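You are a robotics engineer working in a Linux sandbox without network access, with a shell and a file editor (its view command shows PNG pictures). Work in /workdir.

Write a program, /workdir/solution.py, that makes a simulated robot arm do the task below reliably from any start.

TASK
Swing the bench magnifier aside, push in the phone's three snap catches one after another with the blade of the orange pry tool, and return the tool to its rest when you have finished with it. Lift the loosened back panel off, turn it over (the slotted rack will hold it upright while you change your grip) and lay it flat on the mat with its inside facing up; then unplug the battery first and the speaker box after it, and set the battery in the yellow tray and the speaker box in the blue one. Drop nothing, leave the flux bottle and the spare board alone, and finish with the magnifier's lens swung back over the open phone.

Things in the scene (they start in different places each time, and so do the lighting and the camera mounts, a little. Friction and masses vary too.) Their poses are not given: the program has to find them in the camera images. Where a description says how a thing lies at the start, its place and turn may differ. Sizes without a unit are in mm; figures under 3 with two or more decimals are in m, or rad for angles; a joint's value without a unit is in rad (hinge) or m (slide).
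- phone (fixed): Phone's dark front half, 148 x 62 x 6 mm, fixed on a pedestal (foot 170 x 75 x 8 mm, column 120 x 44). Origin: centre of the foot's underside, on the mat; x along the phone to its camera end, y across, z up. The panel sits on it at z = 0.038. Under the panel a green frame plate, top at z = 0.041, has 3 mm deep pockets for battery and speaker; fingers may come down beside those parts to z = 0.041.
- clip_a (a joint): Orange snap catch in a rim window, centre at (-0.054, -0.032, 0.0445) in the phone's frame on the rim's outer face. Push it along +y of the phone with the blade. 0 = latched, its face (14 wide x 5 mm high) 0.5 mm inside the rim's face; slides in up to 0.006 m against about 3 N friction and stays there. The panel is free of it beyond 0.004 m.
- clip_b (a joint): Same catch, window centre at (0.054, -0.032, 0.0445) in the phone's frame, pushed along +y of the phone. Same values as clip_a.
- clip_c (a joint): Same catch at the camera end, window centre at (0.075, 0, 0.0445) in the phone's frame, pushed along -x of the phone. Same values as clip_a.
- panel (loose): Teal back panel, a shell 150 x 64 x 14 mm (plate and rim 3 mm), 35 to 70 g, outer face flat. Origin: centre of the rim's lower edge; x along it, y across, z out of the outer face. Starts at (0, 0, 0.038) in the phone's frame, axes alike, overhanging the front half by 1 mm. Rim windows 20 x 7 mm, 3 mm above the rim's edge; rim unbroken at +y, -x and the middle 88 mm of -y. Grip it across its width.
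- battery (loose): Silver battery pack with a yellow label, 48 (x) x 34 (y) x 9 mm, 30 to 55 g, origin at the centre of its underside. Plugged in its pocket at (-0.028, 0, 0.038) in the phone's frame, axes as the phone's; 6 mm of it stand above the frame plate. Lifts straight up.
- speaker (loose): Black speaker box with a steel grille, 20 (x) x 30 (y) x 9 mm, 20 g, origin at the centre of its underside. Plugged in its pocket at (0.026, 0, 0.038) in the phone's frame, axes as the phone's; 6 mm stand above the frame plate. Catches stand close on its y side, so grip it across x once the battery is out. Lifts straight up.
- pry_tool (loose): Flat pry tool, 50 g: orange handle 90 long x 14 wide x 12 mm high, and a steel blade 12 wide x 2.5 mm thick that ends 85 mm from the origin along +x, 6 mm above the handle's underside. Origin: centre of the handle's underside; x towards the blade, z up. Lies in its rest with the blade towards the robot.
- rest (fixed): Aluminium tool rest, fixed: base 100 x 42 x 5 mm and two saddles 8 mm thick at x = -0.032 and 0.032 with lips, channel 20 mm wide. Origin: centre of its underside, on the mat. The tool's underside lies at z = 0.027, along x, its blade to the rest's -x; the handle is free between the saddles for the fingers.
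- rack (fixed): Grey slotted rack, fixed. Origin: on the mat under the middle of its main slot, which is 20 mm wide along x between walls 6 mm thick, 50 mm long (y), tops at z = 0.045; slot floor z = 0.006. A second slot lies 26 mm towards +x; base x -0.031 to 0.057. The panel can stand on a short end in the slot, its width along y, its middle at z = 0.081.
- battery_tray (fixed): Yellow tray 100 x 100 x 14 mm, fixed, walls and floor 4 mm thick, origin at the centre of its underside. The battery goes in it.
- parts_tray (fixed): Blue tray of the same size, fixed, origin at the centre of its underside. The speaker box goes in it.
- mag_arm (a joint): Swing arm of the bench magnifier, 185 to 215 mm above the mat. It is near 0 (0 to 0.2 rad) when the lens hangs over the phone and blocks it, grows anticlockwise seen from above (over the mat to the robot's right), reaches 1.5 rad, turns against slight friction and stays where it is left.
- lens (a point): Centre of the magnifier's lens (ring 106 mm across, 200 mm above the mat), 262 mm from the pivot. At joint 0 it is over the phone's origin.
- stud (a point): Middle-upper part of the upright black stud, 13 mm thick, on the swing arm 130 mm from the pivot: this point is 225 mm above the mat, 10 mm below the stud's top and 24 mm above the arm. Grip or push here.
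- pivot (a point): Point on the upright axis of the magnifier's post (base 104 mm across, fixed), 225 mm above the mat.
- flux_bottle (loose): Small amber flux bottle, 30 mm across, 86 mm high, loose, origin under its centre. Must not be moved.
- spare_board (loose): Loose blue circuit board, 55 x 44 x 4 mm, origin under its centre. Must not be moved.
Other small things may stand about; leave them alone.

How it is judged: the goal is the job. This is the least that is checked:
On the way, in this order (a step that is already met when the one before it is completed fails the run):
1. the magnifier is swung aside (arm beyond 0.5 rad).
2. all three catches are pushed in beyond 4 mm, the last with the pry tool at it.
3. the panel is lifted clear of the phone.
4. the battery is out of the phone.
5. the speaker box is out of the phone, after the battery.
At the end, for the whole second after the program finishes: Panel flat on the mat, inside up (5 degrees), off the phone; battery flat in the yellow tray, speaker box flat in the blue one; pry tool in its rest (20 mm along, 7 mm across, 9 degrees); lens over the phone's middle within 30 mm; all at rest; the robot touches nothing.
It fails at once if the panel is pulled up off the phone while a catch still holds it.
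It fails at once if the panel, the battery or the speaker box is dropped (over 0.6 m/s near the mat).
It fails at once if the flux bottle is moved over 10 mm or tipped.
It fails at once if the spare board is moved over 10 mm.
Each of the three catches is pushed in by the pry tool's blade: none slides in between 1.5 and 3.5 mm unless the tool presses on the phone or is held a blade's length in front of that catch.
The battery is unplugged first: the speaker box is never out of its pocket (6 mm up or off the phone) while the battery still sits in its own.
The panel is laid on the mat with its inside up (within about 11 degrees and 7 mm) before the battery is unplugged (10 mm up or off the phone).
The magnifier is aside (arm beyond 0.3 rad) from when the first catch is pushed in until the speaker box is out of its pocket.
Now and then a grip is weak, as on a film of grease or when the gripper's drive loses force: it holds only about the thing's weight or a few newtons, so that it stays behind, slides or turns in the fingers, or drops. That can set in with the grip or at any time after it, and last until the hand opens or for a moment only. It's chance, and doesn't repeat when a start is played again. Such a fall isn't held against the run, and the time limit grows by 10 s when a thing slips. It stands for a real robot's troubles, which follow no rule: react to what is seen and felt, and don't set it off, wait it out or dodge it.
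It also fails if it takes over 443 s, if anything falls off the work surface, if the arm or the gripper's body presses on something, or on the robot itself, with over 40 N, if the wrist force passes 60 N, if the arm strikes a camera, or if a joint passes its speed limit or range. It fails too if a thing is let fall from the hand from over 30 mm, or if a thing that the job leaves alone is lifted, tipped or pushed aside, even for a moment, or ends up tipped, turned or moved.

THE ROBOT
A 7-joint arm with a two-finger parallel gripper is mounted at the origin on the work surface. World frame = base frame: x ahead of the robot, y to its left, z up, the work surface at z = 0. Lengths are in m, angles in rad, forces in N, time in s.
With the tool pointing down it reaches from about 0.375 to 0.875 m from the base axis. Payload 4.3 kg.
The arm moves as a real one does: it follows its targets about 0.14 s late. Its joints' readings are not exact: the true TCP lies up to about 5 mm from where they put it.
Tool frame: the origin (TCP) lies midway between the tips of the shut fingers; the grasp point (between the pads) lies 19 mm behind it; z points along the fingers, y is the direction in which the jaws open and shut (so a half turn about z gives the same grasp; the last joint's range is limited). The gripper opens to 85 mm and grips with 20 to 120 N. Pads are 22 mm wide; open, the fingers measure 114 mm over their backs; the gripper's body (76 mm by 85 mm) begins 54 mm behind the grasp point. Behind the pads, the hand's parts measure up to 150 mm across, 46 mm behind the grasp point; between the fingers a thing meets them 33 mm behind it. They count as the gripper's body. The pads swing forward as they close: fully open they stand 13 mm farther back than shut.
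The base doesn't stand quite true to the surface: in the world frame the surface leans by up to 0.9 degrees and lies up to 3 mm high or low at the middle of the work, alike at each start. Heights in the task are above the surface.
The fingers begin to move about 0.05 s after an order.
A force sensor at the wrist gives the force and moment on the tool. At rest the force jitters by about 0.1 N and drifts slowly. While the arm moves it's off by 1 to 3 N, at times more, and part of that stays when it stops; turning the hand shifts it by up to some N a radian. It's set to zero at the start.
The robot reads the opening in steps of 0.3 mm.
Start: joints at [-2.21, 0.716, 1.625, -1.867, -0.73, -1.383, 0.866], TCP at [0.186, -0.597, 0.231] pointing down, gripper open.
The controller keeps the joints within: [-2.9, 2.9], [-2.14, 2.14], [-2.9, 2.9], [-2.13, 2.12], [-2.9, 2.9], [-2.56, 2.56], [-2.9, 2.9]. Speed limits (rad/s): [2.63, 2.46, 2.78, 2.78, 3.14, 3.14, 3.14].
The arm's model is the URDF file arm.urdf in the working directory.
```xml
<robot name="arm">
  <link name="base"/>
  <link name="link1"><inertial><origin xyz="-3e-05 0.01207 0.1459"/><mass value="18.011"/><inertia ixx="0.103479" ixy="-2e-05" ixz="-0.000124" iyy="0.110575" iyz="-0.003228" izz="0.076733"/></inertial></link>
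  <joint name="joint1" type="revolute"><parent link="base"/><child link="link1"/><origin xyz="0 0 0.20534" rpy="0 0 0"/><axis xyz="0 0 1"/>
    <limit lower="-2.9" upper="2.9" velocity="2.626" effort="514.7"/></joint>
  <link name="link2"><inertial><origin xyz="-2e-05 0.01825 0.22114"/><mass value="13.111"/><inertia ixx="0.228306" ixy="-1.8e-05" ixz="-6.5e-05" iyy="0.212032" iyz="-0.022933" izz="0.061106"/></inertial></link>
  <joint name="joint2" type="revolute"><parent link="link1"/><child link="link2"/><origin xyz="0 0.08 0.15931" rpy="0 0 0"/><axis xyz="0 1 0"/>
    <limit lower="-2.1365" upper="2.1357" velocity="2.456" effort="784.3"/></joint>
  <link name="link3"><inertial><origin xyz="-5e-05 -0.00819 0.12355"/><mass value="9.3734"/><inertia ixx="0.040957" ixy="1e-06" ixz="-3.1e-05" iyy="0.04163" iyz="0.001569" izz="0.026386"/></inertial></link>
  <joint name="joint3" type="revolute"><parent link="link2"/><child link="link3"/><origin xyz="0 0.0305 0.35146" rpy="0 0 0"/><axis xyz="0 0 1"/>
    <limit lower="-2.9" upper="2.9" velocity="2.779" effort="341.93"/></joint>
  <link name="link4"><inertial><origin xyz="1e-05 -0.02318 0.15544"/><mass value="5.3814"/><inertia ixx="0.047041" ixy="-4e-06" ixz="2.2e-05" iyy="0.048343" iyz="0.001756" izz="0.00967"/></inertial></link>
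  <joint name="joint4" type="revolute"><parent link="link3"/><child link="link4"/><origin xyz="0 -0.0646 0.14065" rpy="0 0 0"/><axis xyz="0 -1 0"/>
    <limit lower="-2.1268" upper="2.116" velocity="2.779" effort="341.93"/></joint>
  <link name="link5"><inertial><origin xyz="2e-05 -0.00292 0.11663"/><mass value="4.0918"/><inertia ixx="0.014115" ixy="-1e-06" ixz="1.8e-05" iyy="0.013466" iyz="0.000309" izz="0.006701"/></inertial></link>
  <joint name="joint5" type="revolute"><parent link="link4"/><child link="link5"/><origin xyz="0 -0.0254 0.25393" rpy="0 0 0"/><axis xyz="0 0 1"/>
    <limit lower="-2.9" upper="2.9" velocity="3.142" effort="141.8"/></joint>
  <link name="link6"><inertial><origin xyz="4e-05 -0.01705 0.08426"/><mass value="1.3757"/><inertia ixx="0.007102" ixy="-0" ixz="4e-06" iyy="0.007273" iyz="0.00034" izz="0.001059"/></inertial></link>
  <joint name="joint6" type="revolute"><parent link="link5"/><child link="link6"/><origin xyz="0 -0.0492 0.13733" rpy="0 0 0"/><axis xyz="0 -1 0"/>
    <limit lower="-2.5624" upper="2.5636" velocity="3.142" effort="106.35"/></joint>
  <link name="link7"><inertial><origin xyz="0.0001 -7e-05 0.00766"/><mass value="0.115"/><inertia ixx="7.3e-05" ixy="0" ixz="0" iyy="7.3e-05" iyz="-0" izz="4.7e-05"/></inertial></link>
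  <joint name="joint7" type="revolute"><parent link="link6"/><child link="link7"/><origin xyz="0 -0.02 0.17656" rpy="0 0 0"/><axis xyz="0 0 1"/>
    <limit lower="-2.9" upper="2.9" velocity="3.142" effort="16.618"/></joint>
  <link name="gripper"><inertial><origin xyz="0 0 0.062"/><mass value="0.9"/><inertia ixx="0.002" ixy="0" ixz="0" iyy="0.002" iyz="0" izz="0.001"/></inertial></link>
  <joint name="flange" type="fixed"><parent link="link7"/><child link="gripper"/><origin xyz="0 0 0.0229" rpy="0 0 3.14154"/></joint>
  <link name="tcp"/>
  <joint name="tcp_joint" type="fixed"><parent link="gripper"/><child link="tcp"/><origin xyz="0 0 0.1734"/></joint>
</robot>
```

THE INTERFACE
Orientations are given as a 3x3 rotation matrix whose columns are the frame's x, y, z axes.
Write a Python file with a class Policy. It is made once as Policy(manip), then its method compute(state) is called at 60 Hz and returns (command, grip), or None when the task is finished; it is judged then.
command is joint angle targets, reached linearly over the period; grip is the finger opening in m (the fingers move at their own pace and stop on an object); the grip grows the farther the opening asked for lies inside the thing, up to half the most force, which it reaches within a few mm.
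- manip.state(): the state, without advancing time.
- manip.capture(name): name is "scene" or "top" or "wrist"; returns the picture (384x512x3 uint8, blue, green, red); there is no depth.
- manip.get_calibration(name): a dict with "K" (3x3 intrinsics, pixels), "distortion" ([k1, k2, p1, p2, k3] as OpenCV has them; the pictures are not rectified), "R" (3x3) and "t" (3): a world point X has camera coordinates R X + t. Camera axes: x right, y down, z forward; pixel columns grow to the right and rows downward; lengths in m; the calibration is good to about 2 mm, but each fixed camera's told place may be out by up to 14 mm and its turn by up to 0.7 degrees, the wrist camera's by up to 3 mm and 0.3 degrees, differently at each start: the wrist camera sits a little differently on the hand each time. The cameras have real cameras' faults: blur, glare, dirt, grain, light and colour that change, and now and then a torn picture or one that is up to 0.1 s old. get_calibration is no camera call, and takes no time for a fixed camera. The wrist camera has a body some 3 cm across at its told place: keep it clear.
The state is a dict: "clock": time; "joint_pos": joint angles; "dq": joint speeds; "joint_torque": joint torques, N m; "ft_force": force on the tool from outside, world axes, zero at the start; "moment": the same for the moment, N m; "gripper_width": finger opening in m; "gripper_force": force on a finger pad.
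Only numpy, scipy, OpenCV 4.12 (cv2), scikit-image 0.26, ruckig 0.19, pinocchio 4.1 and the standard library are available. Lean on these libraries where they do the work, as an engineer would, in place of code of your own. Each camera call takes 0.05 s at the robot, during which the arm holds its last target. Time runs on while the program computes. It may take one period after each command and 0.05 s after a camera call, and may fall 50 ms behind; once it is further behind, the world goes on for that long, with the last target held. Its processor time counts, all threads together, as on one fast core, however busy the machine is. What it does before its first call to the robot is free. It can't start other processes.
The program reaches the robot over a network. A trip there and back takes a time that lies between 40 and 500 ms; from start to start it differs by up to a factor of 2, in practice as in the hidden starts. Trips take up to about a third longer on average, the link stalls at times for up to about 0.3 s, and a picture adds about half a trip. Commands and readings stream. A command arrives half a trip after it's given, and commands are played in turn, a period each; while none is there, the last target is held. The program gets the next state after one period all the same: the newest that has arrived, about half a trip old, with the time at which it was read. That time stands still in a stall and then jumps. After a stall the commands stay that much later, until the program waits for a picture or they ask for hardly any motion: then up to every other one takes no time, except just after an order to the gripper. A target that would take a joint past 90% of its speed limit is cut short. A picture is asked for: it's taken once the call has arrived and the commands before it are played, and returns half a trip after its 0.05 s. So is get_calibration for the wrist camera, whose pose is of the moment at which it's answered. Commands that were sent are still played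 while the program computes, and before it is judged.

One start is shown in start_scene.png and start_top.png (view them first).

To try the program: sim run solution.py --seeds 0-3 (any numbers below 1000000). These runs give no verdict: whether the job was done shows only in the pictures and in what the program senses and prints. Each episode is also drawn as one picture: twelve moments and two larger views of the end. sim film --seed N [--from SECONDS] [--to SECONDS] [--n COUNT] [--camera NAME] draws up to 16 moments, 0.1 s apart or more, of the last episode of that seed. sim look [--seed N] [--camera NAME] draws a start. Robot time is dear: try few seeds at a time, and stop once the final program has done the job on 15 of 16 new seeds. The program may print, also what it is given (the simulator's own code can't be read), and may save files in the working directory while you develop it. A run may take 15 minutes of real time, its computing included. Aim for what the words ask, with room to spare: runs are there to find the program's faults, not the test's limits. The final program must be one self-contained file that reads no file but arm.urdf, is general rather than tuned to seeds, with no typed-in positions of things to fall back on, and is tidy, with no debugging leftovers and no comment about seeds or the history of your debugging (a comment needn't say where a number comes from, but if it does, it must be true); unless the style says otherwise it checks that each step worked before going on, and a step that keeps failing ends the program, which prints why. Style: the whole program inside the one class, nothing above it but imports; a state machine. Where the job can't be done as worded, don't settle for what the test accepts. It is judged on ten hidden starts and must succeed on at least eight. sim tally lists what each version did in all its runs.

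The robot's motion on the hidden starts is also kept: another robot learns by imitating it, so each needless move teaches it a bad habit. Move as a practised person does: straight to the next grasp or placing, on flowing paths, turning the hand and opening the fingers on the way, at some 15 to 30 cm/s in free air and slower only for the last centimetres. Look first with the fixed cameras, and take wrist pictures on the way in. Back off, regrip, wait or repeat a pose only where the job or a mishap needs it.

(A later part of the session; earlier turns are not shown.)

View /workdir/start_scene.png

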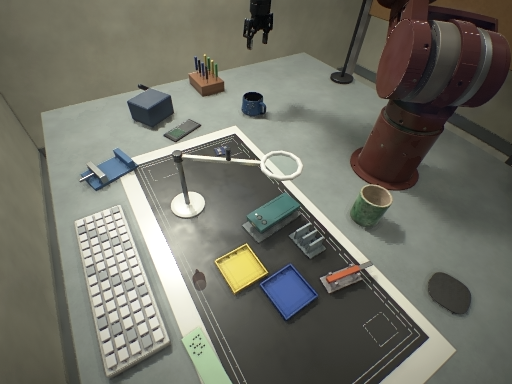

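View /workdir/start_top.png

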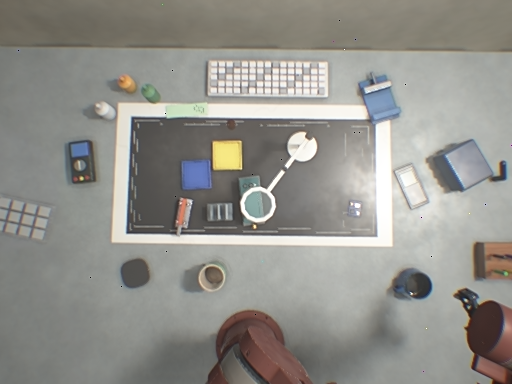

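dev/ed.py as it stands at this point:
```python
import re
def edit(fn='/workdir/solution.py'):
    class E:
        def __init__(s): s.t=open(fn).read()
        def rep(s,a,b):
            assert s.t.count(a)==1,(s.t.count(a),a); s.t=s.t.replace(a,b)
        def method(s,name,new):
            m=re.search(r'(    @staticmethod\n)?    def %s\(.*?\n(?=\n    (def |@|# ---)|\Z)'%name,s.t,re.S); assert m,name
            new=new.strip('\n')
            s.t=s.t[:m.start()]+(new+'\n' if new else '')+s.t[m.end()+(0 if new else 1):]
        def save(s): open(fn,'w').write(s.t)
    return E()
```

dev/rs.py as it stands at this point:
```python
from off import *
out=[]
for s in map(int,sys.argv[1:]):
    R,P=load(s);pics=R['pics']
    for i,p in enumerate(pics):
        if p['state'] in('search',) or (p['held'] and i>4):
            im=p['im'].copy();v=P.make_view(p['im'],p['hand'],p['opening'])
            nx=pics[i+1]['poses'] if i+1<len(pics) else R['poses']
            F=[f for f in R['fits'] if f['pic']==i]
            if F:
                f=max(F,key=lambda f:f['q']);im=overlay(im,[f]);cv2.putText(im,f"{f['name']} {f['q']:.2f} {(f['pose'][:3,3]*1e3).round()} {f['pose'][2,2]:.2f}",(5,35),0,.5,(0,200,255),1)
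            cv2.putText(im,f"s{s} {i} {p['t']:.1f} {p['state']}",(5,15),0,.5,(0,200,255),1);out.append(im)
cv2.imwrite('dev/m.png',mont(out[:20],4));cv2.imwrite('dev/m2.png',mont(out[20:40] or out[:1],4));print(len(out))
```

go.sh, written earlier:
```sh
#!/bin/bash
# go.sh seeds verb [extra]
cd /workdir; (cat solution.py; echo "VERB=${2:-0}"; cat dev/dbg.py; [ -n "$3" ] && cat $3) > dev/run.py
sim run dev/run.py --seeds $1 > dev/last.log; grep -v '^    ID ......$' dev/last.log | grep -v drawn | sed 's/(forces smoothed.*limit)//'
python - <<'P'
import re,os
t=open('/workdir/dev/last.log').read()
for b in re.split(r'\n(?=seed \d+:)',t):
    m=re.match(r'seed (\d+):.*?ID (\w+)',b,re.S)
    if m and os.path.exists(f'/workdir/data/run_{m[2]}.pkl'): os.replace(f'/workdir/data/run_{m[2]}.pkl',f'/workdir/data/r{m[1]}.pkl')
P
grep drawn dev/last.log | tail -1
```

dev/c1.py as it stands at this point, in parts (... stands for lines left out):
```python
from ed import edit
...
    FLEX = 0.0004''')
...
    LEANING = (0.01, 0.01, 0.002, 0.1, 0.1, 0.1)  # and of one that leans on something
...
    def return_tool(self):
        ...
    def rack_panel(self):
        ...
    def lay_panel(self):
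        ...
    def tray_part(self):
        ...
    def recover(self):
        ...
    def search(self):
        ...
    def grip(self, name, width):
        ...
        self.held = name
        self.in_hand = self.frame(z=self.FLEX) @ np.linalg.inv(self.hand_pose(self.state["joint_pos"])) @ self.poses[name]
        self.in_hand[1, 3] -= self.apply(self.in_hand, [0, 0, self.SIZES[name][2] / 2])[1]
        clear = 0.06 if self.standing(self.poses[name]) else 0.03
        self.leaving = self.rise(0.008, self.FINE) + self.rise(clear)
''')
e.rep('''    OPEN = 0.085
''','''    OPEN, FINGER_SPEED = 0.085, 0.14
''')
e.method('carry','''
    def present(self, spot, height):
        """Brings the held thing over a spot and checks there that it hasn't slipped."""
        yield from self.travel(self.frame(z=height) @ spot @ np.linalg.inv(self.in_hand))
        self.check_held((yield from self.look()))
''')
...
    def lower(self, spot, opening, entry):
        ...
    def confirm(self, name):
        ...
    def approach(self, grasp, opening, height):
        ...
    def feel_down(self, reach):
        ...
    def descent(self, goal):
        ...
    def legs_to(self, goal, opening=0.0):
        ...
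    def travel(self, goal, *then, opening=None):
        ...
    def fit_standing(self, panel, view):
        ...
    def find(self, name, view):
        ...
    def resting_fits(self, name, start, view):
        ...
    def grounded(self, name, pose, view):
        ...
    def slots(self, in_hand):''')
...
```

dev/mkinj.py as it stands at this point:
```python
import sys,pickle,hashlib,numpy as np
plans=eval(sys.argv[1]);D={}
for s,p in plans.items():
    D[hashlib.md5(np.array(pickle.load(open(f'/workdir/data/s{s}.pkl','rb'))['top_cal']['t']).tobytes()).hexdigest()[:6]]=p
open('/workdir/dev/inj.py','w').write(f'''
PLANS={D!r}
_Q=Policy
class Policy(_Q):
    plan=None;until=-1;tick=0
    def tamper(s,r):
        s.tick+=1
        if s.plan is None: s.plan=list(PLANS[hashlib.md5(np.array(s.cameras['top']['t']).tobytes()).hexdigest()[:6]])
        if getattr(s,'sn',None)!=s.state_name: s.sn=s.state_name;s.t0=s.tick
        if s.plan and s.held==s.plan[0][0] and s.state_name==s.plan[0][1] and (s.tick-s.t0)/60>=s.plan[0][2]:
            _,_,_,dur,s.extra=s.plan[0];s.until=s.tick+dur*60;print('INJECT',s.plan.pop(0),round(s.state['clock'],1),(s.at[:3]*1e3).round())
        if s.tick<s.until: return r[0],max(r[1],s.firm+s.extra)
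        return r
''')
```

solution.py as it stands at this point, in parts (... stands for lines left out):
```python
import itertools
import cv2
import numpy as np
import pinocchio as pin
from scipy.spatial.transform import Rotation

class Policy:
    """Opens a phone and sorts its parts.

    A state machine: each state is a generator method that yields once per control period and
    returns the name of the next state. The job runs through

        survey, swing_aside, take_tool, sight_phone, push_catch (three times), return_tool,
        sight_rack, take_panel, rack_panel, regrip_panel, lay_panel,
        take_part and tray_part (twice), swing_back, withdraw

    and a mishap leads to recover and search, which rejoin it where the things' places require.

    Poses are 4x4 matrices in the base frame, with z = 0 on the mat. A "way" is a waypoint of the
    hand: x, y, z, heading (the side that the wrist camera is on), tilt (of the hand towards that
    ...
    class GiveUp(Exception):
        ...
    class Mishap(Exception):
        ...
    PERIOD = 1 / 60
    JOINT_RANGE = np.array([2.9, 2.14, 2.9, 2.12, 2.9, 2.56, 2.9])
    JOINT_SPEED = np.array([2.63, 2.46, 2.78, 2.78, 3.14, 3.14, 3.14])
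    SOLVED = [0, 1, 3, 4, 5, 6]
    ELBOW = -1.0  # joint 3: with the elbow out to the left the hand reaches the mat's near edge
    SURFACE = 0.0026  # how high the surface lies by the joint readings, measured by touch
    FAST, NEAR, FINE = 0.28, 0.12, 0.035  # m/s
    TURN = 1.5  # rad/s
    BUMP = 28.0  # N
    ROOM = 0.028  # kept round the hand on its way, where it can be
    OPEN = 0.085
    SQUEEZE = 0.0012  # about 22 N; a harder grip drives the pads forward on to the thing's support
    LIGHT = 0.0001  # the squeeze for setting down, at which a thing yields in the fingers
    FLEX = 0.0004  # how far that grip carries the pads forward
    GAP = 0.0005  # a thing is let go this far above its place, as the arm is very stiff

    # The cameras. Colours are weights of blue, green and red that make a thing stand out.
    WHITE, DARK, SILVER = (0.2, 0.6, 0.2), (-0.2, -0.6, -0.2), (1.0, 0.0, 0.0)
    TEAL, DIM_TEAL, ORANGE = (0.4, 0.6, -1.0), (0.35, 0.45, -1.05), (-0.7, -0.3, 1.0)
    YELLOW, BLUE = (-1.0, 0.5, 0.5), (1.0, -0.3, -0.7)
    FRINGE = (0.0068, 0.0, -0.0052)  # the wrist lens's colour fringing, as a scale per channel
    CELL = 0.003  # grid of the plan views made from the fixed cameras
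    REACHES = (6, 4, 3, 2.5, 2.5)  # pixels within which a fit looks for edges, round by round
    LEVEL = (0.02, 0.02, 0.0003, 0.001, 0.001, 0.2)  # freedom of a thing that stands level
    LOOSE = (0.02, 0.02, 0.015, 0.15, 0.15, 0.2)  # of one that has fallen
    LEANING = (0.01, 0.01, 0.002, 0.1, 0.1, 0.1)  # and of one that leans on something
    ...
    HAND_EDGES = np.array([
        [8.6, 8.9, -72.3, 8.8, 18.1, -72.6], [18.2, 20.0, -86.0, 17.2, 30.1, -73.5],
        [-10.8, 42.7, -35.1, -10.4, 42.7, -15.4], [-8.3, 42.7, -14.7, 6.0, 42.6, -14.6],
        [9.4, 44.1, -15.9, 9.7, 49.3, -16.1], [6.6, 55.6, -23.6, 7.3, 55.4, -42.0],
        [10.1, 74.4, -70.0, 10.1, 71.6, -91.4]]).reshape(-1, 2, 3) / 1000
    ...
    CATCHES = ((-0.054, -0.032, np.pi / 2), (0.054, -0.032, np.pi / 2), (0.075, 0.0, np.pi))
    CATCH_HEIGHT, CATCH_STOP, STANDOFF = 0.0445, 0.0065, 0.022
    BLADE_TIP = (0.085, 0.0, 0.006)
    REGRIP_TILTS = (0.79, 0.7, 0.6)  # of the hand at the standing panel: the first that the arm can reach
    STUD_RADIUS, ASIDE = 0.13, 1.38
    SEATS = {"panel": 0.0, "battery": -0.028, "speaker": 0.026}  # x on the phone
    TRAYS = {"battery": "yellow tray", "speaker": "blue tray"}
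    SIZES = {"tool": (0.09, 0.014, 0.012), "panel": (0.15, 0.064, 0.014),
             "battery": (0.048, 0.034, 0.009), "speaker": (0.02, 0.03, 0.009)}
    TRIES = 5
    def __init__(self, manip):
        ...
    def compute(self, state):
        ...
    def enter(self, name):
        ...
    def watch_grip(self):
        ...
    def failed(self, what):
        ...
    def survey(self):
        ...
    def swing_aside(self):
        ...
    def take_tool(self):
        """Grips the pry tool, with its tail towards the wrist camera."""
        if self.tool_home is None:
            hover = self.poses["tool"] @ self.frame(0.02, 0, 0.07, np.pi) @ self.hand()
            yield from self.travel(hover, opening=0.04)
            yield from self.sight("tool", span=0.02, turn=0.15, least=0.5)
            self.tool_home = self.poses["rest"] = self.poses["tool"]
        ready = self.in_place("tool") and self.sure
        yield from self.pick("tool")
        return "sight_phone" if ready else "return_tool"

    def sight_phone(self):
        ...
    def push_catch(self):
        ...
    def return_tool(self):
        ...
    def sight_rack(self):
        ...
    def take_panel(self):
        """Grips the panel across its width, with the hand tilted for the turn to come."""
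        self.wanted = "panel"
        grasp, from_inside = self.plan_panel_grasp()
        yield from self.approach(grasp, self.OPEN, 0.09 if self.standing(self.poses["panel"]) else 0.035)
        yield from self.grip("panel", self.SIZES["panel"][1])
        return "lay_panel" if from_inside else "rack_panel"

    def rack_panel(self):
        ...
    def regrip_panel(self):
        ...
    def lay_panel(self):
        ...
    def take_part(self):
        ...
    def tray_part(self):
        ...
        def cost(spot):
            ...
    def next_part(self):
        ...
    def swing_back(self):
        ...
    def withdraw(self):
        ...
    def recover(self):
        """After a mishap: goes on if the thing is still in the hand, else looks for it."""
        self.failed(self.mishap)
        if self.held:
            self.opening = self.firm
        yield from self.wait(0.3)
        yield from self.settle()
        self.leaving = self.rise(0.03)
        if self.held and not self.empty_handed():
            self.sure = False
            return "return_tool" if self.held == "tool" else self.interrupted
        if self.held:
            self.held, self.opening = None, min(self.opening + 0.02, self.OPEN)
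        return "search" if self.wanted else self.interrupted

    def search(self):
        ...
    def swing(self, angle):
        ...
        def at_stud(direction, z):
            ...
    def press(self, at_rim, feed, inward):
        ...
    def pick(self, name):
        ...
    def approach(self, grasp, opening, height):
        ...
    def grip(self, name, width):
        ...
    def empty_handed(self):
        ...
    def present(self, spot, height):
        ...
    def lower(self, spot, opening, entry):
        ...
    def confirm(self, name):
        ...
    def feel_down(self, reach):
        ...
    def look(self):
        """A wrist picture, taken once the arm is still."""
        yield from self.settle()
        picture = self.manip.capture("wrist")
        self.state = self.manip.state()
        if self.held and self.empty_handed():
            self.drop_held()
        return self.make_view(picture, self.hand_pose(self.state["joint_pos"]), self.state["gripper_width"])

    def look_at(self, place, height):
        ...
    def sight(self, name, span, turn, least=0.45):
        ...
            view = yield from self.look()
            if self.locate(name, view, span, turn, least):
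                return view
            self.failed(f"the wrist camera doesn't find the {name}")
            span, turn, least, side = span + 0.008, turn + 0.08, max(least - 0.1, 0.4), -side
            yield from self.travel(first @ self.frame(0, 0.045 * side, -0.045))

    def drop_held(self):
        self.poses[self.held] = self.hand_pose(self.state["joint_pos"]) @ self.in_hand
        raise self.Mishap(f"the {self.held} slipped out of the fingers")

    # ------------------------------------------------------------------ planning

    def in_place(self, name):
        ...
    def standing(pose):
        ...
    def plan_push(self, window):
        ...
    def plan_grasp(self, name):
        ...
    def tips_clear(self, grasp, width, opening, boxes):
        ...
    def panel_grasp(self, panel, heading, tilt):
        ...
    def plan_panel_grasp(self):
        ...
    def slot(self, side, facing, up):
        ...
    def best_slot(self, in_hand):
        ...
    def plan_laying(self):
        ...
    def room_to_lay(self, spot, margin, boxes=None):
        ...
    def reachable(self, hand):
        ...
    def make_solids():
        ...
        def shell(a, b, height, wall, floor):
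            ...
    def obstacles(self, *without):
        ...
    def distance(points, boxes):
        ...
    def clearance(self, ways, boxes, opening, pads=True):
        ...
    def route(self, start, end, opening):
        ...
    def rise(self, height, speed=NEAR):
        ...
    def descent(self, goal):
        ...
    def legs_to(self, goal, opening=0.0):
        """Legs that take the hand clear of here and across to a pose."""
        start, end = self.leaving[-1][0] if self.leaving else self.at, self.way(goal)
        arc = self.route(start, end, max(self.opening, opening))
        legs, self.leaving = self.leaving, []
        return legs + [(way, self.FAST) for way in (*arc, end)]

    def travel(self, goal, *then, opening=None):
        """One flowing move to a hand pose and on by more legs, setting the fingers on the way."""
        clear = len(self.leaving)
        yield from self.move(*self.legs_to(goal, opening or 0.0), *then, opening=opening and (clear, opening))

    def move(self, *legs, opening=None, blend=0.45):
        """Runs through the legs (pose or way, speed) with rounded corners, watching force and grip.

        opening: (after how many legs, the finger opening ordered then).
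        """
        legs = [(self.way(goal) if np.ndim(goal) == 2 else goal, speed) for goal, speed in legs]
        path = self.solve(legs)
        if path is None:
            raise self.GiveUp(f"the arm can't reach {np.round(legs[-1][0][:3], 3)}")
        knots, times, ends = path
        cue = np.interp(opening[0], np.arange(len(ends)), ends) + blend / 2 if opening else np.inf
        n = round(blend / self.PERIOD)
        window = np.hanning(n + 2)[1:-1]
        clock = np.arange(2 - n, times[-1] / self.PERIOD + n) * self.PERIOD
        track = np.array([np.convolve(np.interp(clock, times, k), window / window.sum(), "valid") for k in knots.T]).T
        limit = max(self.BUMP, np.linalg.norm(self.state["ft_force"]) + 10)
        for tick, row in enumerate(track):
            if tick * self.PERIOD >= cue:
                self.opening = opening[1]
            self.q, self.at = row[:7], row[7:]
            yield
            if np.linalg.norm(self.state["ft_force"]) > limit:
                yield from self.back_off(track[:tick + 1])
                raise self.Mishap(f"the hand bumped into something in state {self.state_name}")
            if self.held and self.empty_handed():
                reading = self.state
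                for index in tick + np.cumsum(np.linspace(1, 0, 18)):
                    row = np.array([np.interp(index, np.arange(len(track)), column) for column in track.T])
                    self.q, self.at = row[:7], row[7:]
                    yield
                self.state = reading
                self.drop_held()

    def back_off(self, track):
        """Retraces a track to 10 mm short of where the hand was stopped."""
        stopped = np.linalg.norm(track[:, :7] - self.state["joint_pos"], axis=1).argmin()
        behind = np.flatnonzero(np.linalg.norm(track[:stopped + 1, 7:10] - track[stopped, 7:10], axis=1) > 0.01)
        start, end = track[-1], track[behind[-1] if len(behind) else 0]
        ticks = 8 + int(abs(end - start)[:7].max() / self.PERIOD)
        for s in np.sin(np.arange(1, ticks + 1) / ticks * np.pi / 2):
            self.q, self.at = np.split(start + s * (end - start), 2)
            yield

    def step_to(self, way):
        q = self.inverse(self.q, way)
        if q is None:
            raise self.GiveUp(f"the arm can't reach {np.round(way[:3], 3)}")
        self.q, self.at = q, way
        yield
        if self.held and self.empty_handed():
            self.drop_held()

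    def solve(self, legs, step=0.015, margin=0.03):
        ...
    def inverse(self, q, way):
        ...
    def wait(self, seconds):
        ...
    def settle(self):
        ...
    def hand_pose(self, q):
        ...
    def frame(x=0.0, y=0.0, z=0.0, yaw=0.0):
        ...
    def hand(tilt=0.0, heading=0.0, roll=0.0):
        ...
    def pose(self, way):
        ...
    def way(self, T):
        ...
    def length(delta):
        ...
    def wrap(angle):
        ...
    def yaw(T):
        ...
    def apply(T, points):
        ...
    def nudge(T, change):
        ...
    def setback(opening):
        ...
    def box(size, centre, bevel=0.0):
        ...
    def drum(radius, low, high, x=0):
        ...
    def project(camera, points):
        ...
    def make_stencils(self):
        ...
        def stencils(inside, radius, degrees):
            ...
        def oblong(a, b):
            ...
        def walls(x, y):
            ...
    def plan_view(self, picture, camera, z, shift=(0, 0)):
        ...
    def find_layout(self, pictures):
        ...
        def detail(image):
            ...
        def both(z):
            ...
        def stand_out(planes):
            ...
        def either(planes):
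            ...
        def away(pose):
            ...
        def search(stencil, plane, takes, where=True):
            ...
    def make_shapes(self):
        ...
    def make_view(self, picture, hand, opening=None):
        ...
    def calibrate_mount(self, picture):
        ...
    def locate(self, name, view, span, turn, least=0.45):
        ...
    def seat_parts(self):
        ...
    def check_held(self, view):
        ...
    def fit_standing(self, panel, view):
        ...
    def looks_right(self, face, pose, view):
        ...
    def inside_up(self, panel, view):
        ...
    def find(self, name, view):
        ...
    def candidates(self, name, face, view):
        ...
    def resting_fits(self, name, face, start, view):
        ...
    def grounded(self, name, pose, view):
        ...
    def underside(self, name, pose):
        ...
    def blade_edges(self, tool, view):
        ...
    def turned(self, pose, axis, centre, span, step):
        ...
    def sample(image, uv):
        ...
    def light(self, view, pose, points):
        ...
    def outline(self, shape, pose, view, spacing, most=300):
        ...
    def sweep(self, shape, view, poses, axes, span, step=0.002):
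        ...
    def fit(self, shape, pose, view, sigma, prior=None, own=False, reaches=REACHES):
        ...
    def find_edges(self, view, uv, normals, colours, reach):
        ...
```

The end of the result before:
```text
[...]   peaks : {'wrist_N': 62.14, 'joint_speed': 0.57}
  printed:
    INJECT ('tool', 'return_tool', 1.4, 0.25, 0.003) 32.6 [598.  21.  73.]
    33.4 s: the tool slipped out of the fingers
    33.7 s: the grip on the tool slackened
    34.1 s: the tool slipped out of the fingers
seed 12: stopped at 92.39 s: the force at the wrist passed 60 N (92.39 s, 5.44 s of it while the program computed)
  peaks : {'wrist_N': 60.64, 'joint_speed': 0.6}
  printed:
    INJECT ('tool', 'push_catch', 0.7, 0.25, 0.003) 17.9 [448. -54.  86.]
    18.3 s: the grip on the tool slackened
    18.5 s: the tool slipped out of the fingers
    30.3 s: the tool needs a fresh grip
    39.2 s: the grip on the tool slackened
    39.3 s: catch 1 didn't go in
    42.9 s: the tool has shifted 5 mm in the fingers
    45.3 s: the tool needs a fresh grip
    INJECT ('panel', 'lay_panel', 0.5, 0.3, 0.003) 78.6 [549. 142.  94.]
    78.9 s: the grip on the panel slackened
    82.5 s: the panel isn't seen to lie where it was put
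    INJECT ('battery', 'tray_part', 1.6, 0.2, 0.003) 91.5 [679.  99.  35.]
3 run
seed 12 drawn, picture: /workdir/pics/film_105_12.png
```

```bash
cd /workdir; sim film --seed 8 --from 59.1 --to 60.5 --n 8 --camera wrist;sim film --seed 10 --from 39.6 --to 40.9 --n 4 --camera wrist;sim film --seed 12 --from 78.5 --to 84 --n 8 --camera wrist;sim film --seed 12 --from 91.3 --to 92.4 --n 8 --camera wrist; python -c "
import cv2,numpy as np,glob,os
f=sorted(glob.glob('pics/part_*'),key=os.path.getmtime)[-4:]
cv2.imwrite('dev/m.png',np.vstack([cv2.imread(x) for x in f]))
cv2.imwrite('dev/m2.png',np.vstack([cv2.imread(f'pics/film_105_{s}.png')[675:] for s in(8,10,12)]))"
```

View /workdir/dev/m.png

View /workdir/dev/m2.png

```text
picture: /workdir/pics/part_4_8.png
picture: /workdir/pics/part_5_10.png
picture: /workdir/pics/part_6_12.png
picture: /workdir/pics/part_7_12.png
```

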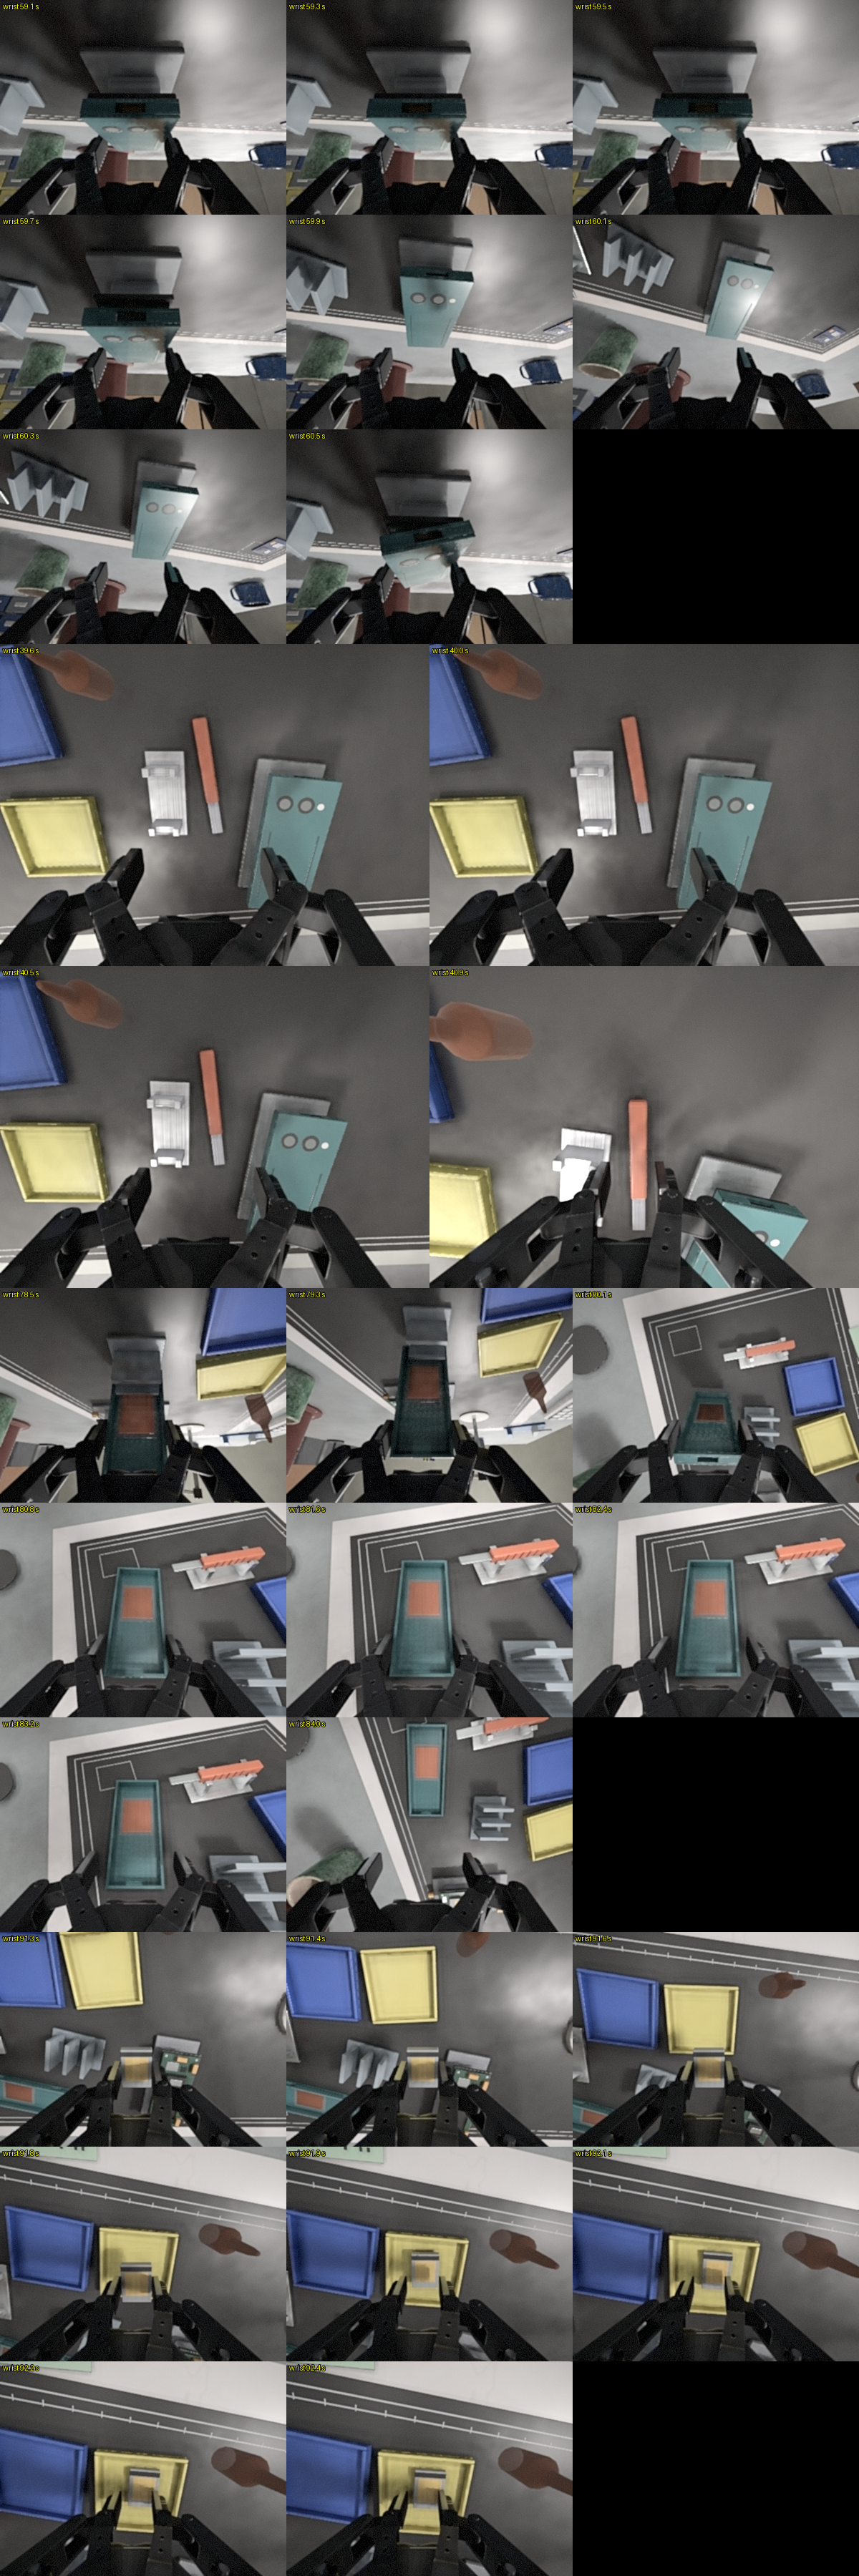

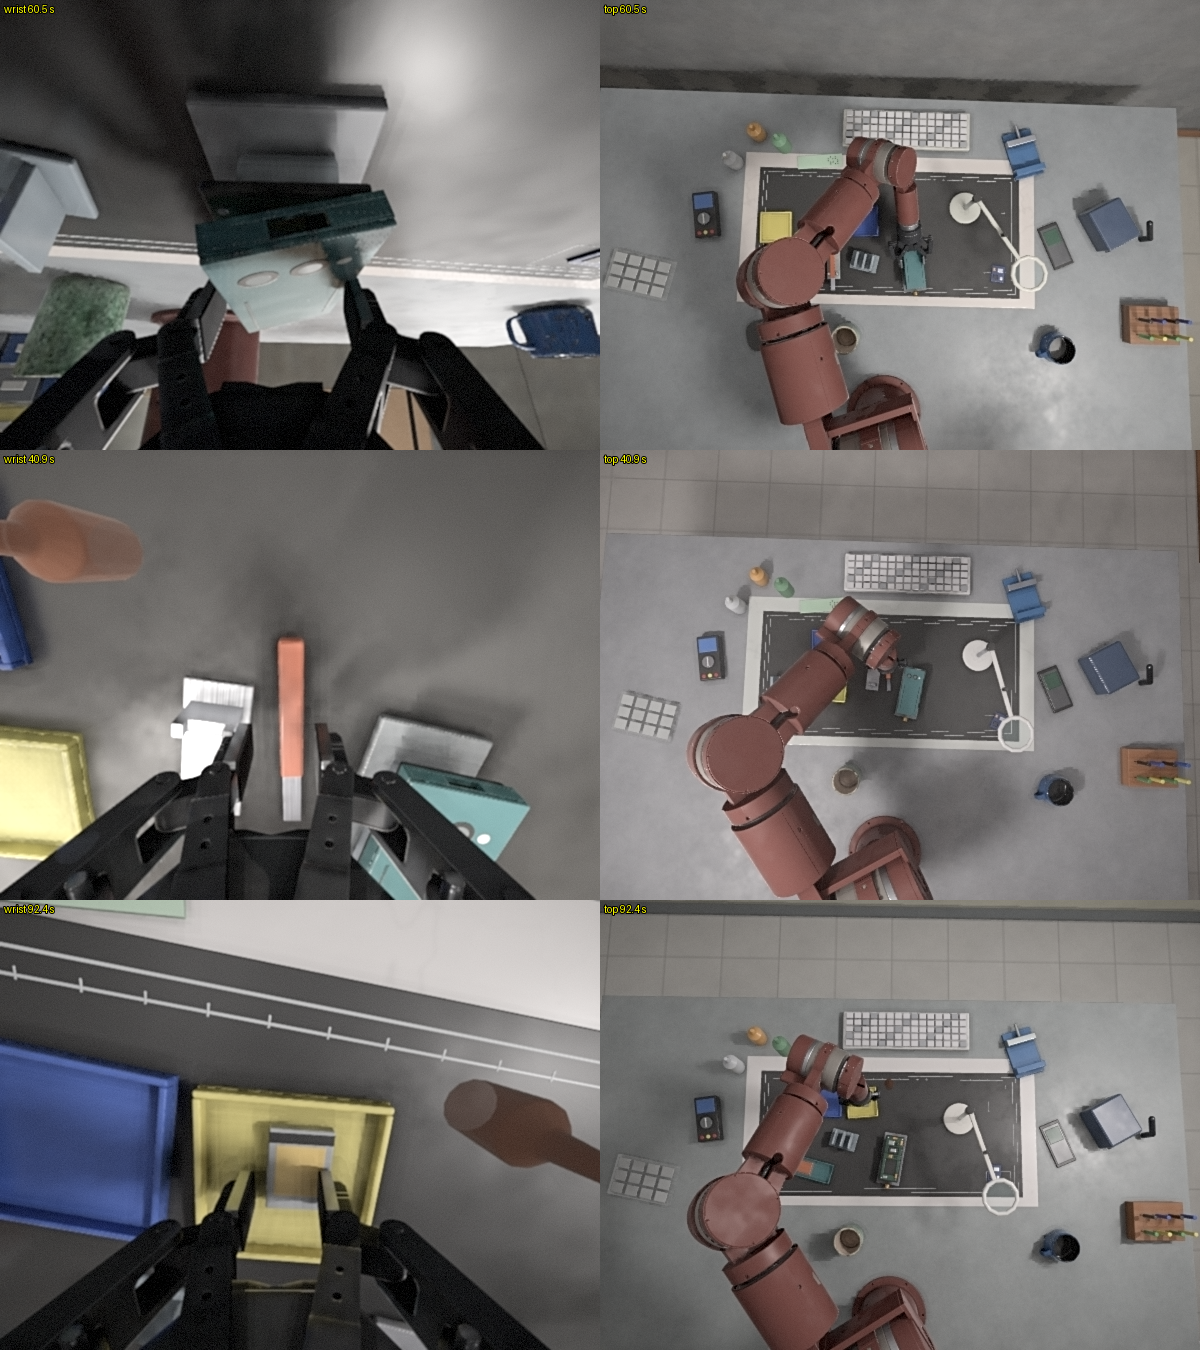

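```bash
cd /workdir/dev && python - <<'E'
from ed import edit
e=edit()
e.method('travel','''
    def travel(self, goal, *then, opening=None):
        """One flowing move to a hand pose and on by more legs, setting the fingers on the way."""
        clear, legs = len(self.leaving), self.legs_to(goal, opening or 0.0)
        if opening and opening < self.opening:  # no faster than the fingers close
            span = self.length(legs[-1][0] - (legs[clear - 1][0] if clear else self.at))
            speed = (span + 0.001) / ((self.opening - opening) / self.FINGER_SPEED + 0.15)
            legs[clear:] = [(way, min(speed, self.FAST)) for way, _ in legs[clear:]]
        yield from self.move(*legs, *then, opening=opening and (clear, opening))
''')
e.rep('    OPEN = 0.085\n','    OPEN, FINGER_SPEED = 0.085, 0.14\n')
a=e.t.index('        limit = max(self.BUMP');b=e.t.index('    def step_to')
e.t=e.t[:a]+'''        for tick, row in enumerate(track):
            if tick * self.PERIOD >= cue:
                self.opening = opening[1]
            self.q, self.at = row[:7], row[7:]
            yield
            reading, force = self.state, self.state["ft_force"]
            lead = self.at[:3] - self.hand_pose(reading["joint_pos"])[:3, 3]
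            if np.linalg.norm(force) > self.BUMP and force @ lead < -0.001 * self.BUMP:
                yield from self.back_off(track[:tick + 1]) if np.linalg.norm(lead) < 0.03 else self.brake(track, tick)
                raise self.Mishap(f"the hand bumped into something in state {self.state_name}")
            if self.held and self.empty_handed():
                yield from self.brake(track, tick) if lead[2] > -0.003 or np.linalg.norm(lead) > 0.04 else self.back_off(track[:tick + 1])
                self.drop_held(reading)

    def brake(self, track, tick):
        """Comes to rest along a track."""
        for index in tick + np.cumsum(np.linspace(1, 0, 14)):
            self.q, self.at = np.split(np.array([np.interp(index, np.arange(len(track)), k) for k in track.T]), 2)
            yield

    def back_off(self, track):
        """Retraces a track to 5 mm short of where the readings have the hand."""
        stopped = np.linalg.norm(track[:, :7] - self.state["joint_pos"], axis=1).argmin()
        behind = np.flatnonzero(np.linalg.norm(track[:stopped + 1, 7:10] - track[stopped, 7:10], axis=1) > 0.005)
        start, end = track[-1], track[behind[-1] if len(behind) else 0]
        ticks = 8 + int(abs(end - start)[:7].max() / self.PERIOD)
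        for s in np.sin(np.arange(1, ticks + 1) / ticks * np.pi / 2):
            self.q, self.at = np.split(start + s * (end - start), 2)
            yield

'''+e.t[b:]
e.rep('''                yield from self.brake(track, tick) if lead[2] > -0.003 or np.linalg.norm(lead) > 0.04 else self.back_off(track[:tick + 1])
''','''                sinking = lead[2] < -0.003 and np.hypot(*lead[:2]) < 0.02
                yield from self.back_off(track[:tick + 1]) if sinking else self.brake(track, tick)
''')
e.t=e.t.replace('self.drop_held()','self.drop_held(self.state)')
e.rep('''    def drop_held(self):
        self.poses[self.held] = self.hand_pose(self.state["joint_pos"]) @ self.in_hand''','''    def drop_held(self, reading):
        self.poses[self.held] = self.hand_pose(reading["joint_pos"]) @ self.in_hand''')
e.rep('''        self.failed(self.mishap)
        if self.held:
            self.opening = self.firm
        yield from self.wait(0.3)
        yield from self.settle()
        self.leaving = self.rise(0.03)
        if self.held and not self.empty_handed():
            self.sure = False
            return "return_tool" if self.held == "tool" else self.interrupted
        if self.held:
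            self.held, self.opening = None, min(self.opening + 0.02, self.OPEN)
''','''        self.failed(self.mishap)
        if self.held:
            self.opening, self.sure = self.firm, False
            yield from self.wait(0.7)
        yield from self.settle()
        self.leaving = self.rise(0.03)
        if self.held and not self.empty_handed():
            return "return_tool" if self.held == "tool" else self.interrupted
        if self.held:
            self.held, self.opening = None, self.firm + 0.008
''')
e.save()
s=open('/workdir/dev/mkinj.py').read()
s=s.replace("s.sn=s.state_name;s.t0=s.tick","s.sn=s.state_name;s.t0=s.tick;s.save()")
open('/workdir/dev/mkinj.py','w').write(s)
E
python mkinj.py "{8:[('panel','rack_panel',.55,.25,.003),('battery','tray_part',1.0,.2,.003),('speaker','tray_part',.45,.2,.003)],
10:[('tool','return_tool',1.4,.25,.003),('panel','lay_panel',1.5,.3,.003),('battery','tray_part',.8,.2,.003),('speaker','tray_part',.8,.2,.003)],
13:[('panel','rack_panel',2.0,.3,.003),('battery','tray_part',.65,.2,.003),('speaker','tray_part',.65,.2,.003)]}"; ./go.sh 8,10,13 0 dev/inj.py; python rs.py 8 10 13
```

View /workdir/dev/m.png

```text
seed 8: ran (65.18 s, 6.08 s of it while the program computed)
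  peaks : {'wrist_N': 21.36, 'joint_speed': 0.59}
  printed:
    INJECT ('panel', 'rack_panel', 0.55, 0.25, 0.003) 41.6 [464. -77.  69.]
    42.1 s: the grip on the panel slackened
    42.2 s: the hand bumped into something in state rack_panel
    55.9 s: the grip on the panel is too weak
    57.8 s: the grip on the panel is too weak
    59.7 s: the grip on the panel is too weak
    61.6 s: the grip on the panel is too weak
    Stopped in state take_panel: the grip on the panel is too weak, 5 times
    ID 4f2e40 END take_panel
seed 10: ran (106.61 s, 4.72 s of it while the program computed)
  peaks : {'wrist_N': 24.58, 'joint_speed': 0.6}
  printed:
    INJECT ('tool', 'return_tool', 1.4, 0.25, 0.003) 31.5 [598.  22.  73.]
    32.4 s: the tool slipped out of the fingers
    INJECT ('panel', 'lay_panel', 1.5, 0.3, 0.003) 58.3 [612. 354. 146.]
    58.7 s: the grip on the panel slackened
    59.3 s: the panel slipped out of the fingers
    INJECT ('battery', 'tray_part', 0.8, 0.2, 0.003) 68.9 [503. -11.  69.]
    69.3 s: the grip on the battery slackened
    69.8 s: the battery slipped out of the fingers
    INJECT ('speaker', 'tray_part', 0.8, 0.2, 0.003) 84.9 [569. -25.  70.]
    85.3 s: the grip on the speaker slackened
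    85.7 s: the speaker slipped out of the fingers
    ID 0266f7 END done
seed 13: ran (117.84 s, 26.72 s of it while the program computed)
  peaks : {'wrist_N': 58.47, 'joint_speed': 0.6}
  printed:
    16.7 s: the grip on the tool slackened
    21.9 s: the tool has shifted 4 mm in the fingers
    22.5 s: the tool needs a fresh grip
    INJECT ('panel', 'rack_panel', 2.0, 0.3, 0.003) 50.3 [433. 192. 152.]
    50.6 s: the grip on the panel slackened
    52.4 s: the hand bumped into something in state rack_panel
    80.0 s: the fingers missed the panel
    Stopped in state search: the panel can't be found
    ID aa59fb END search
3 run
seed 13 drawn, picture: /workdir/pics/film_108_13.png
27
```

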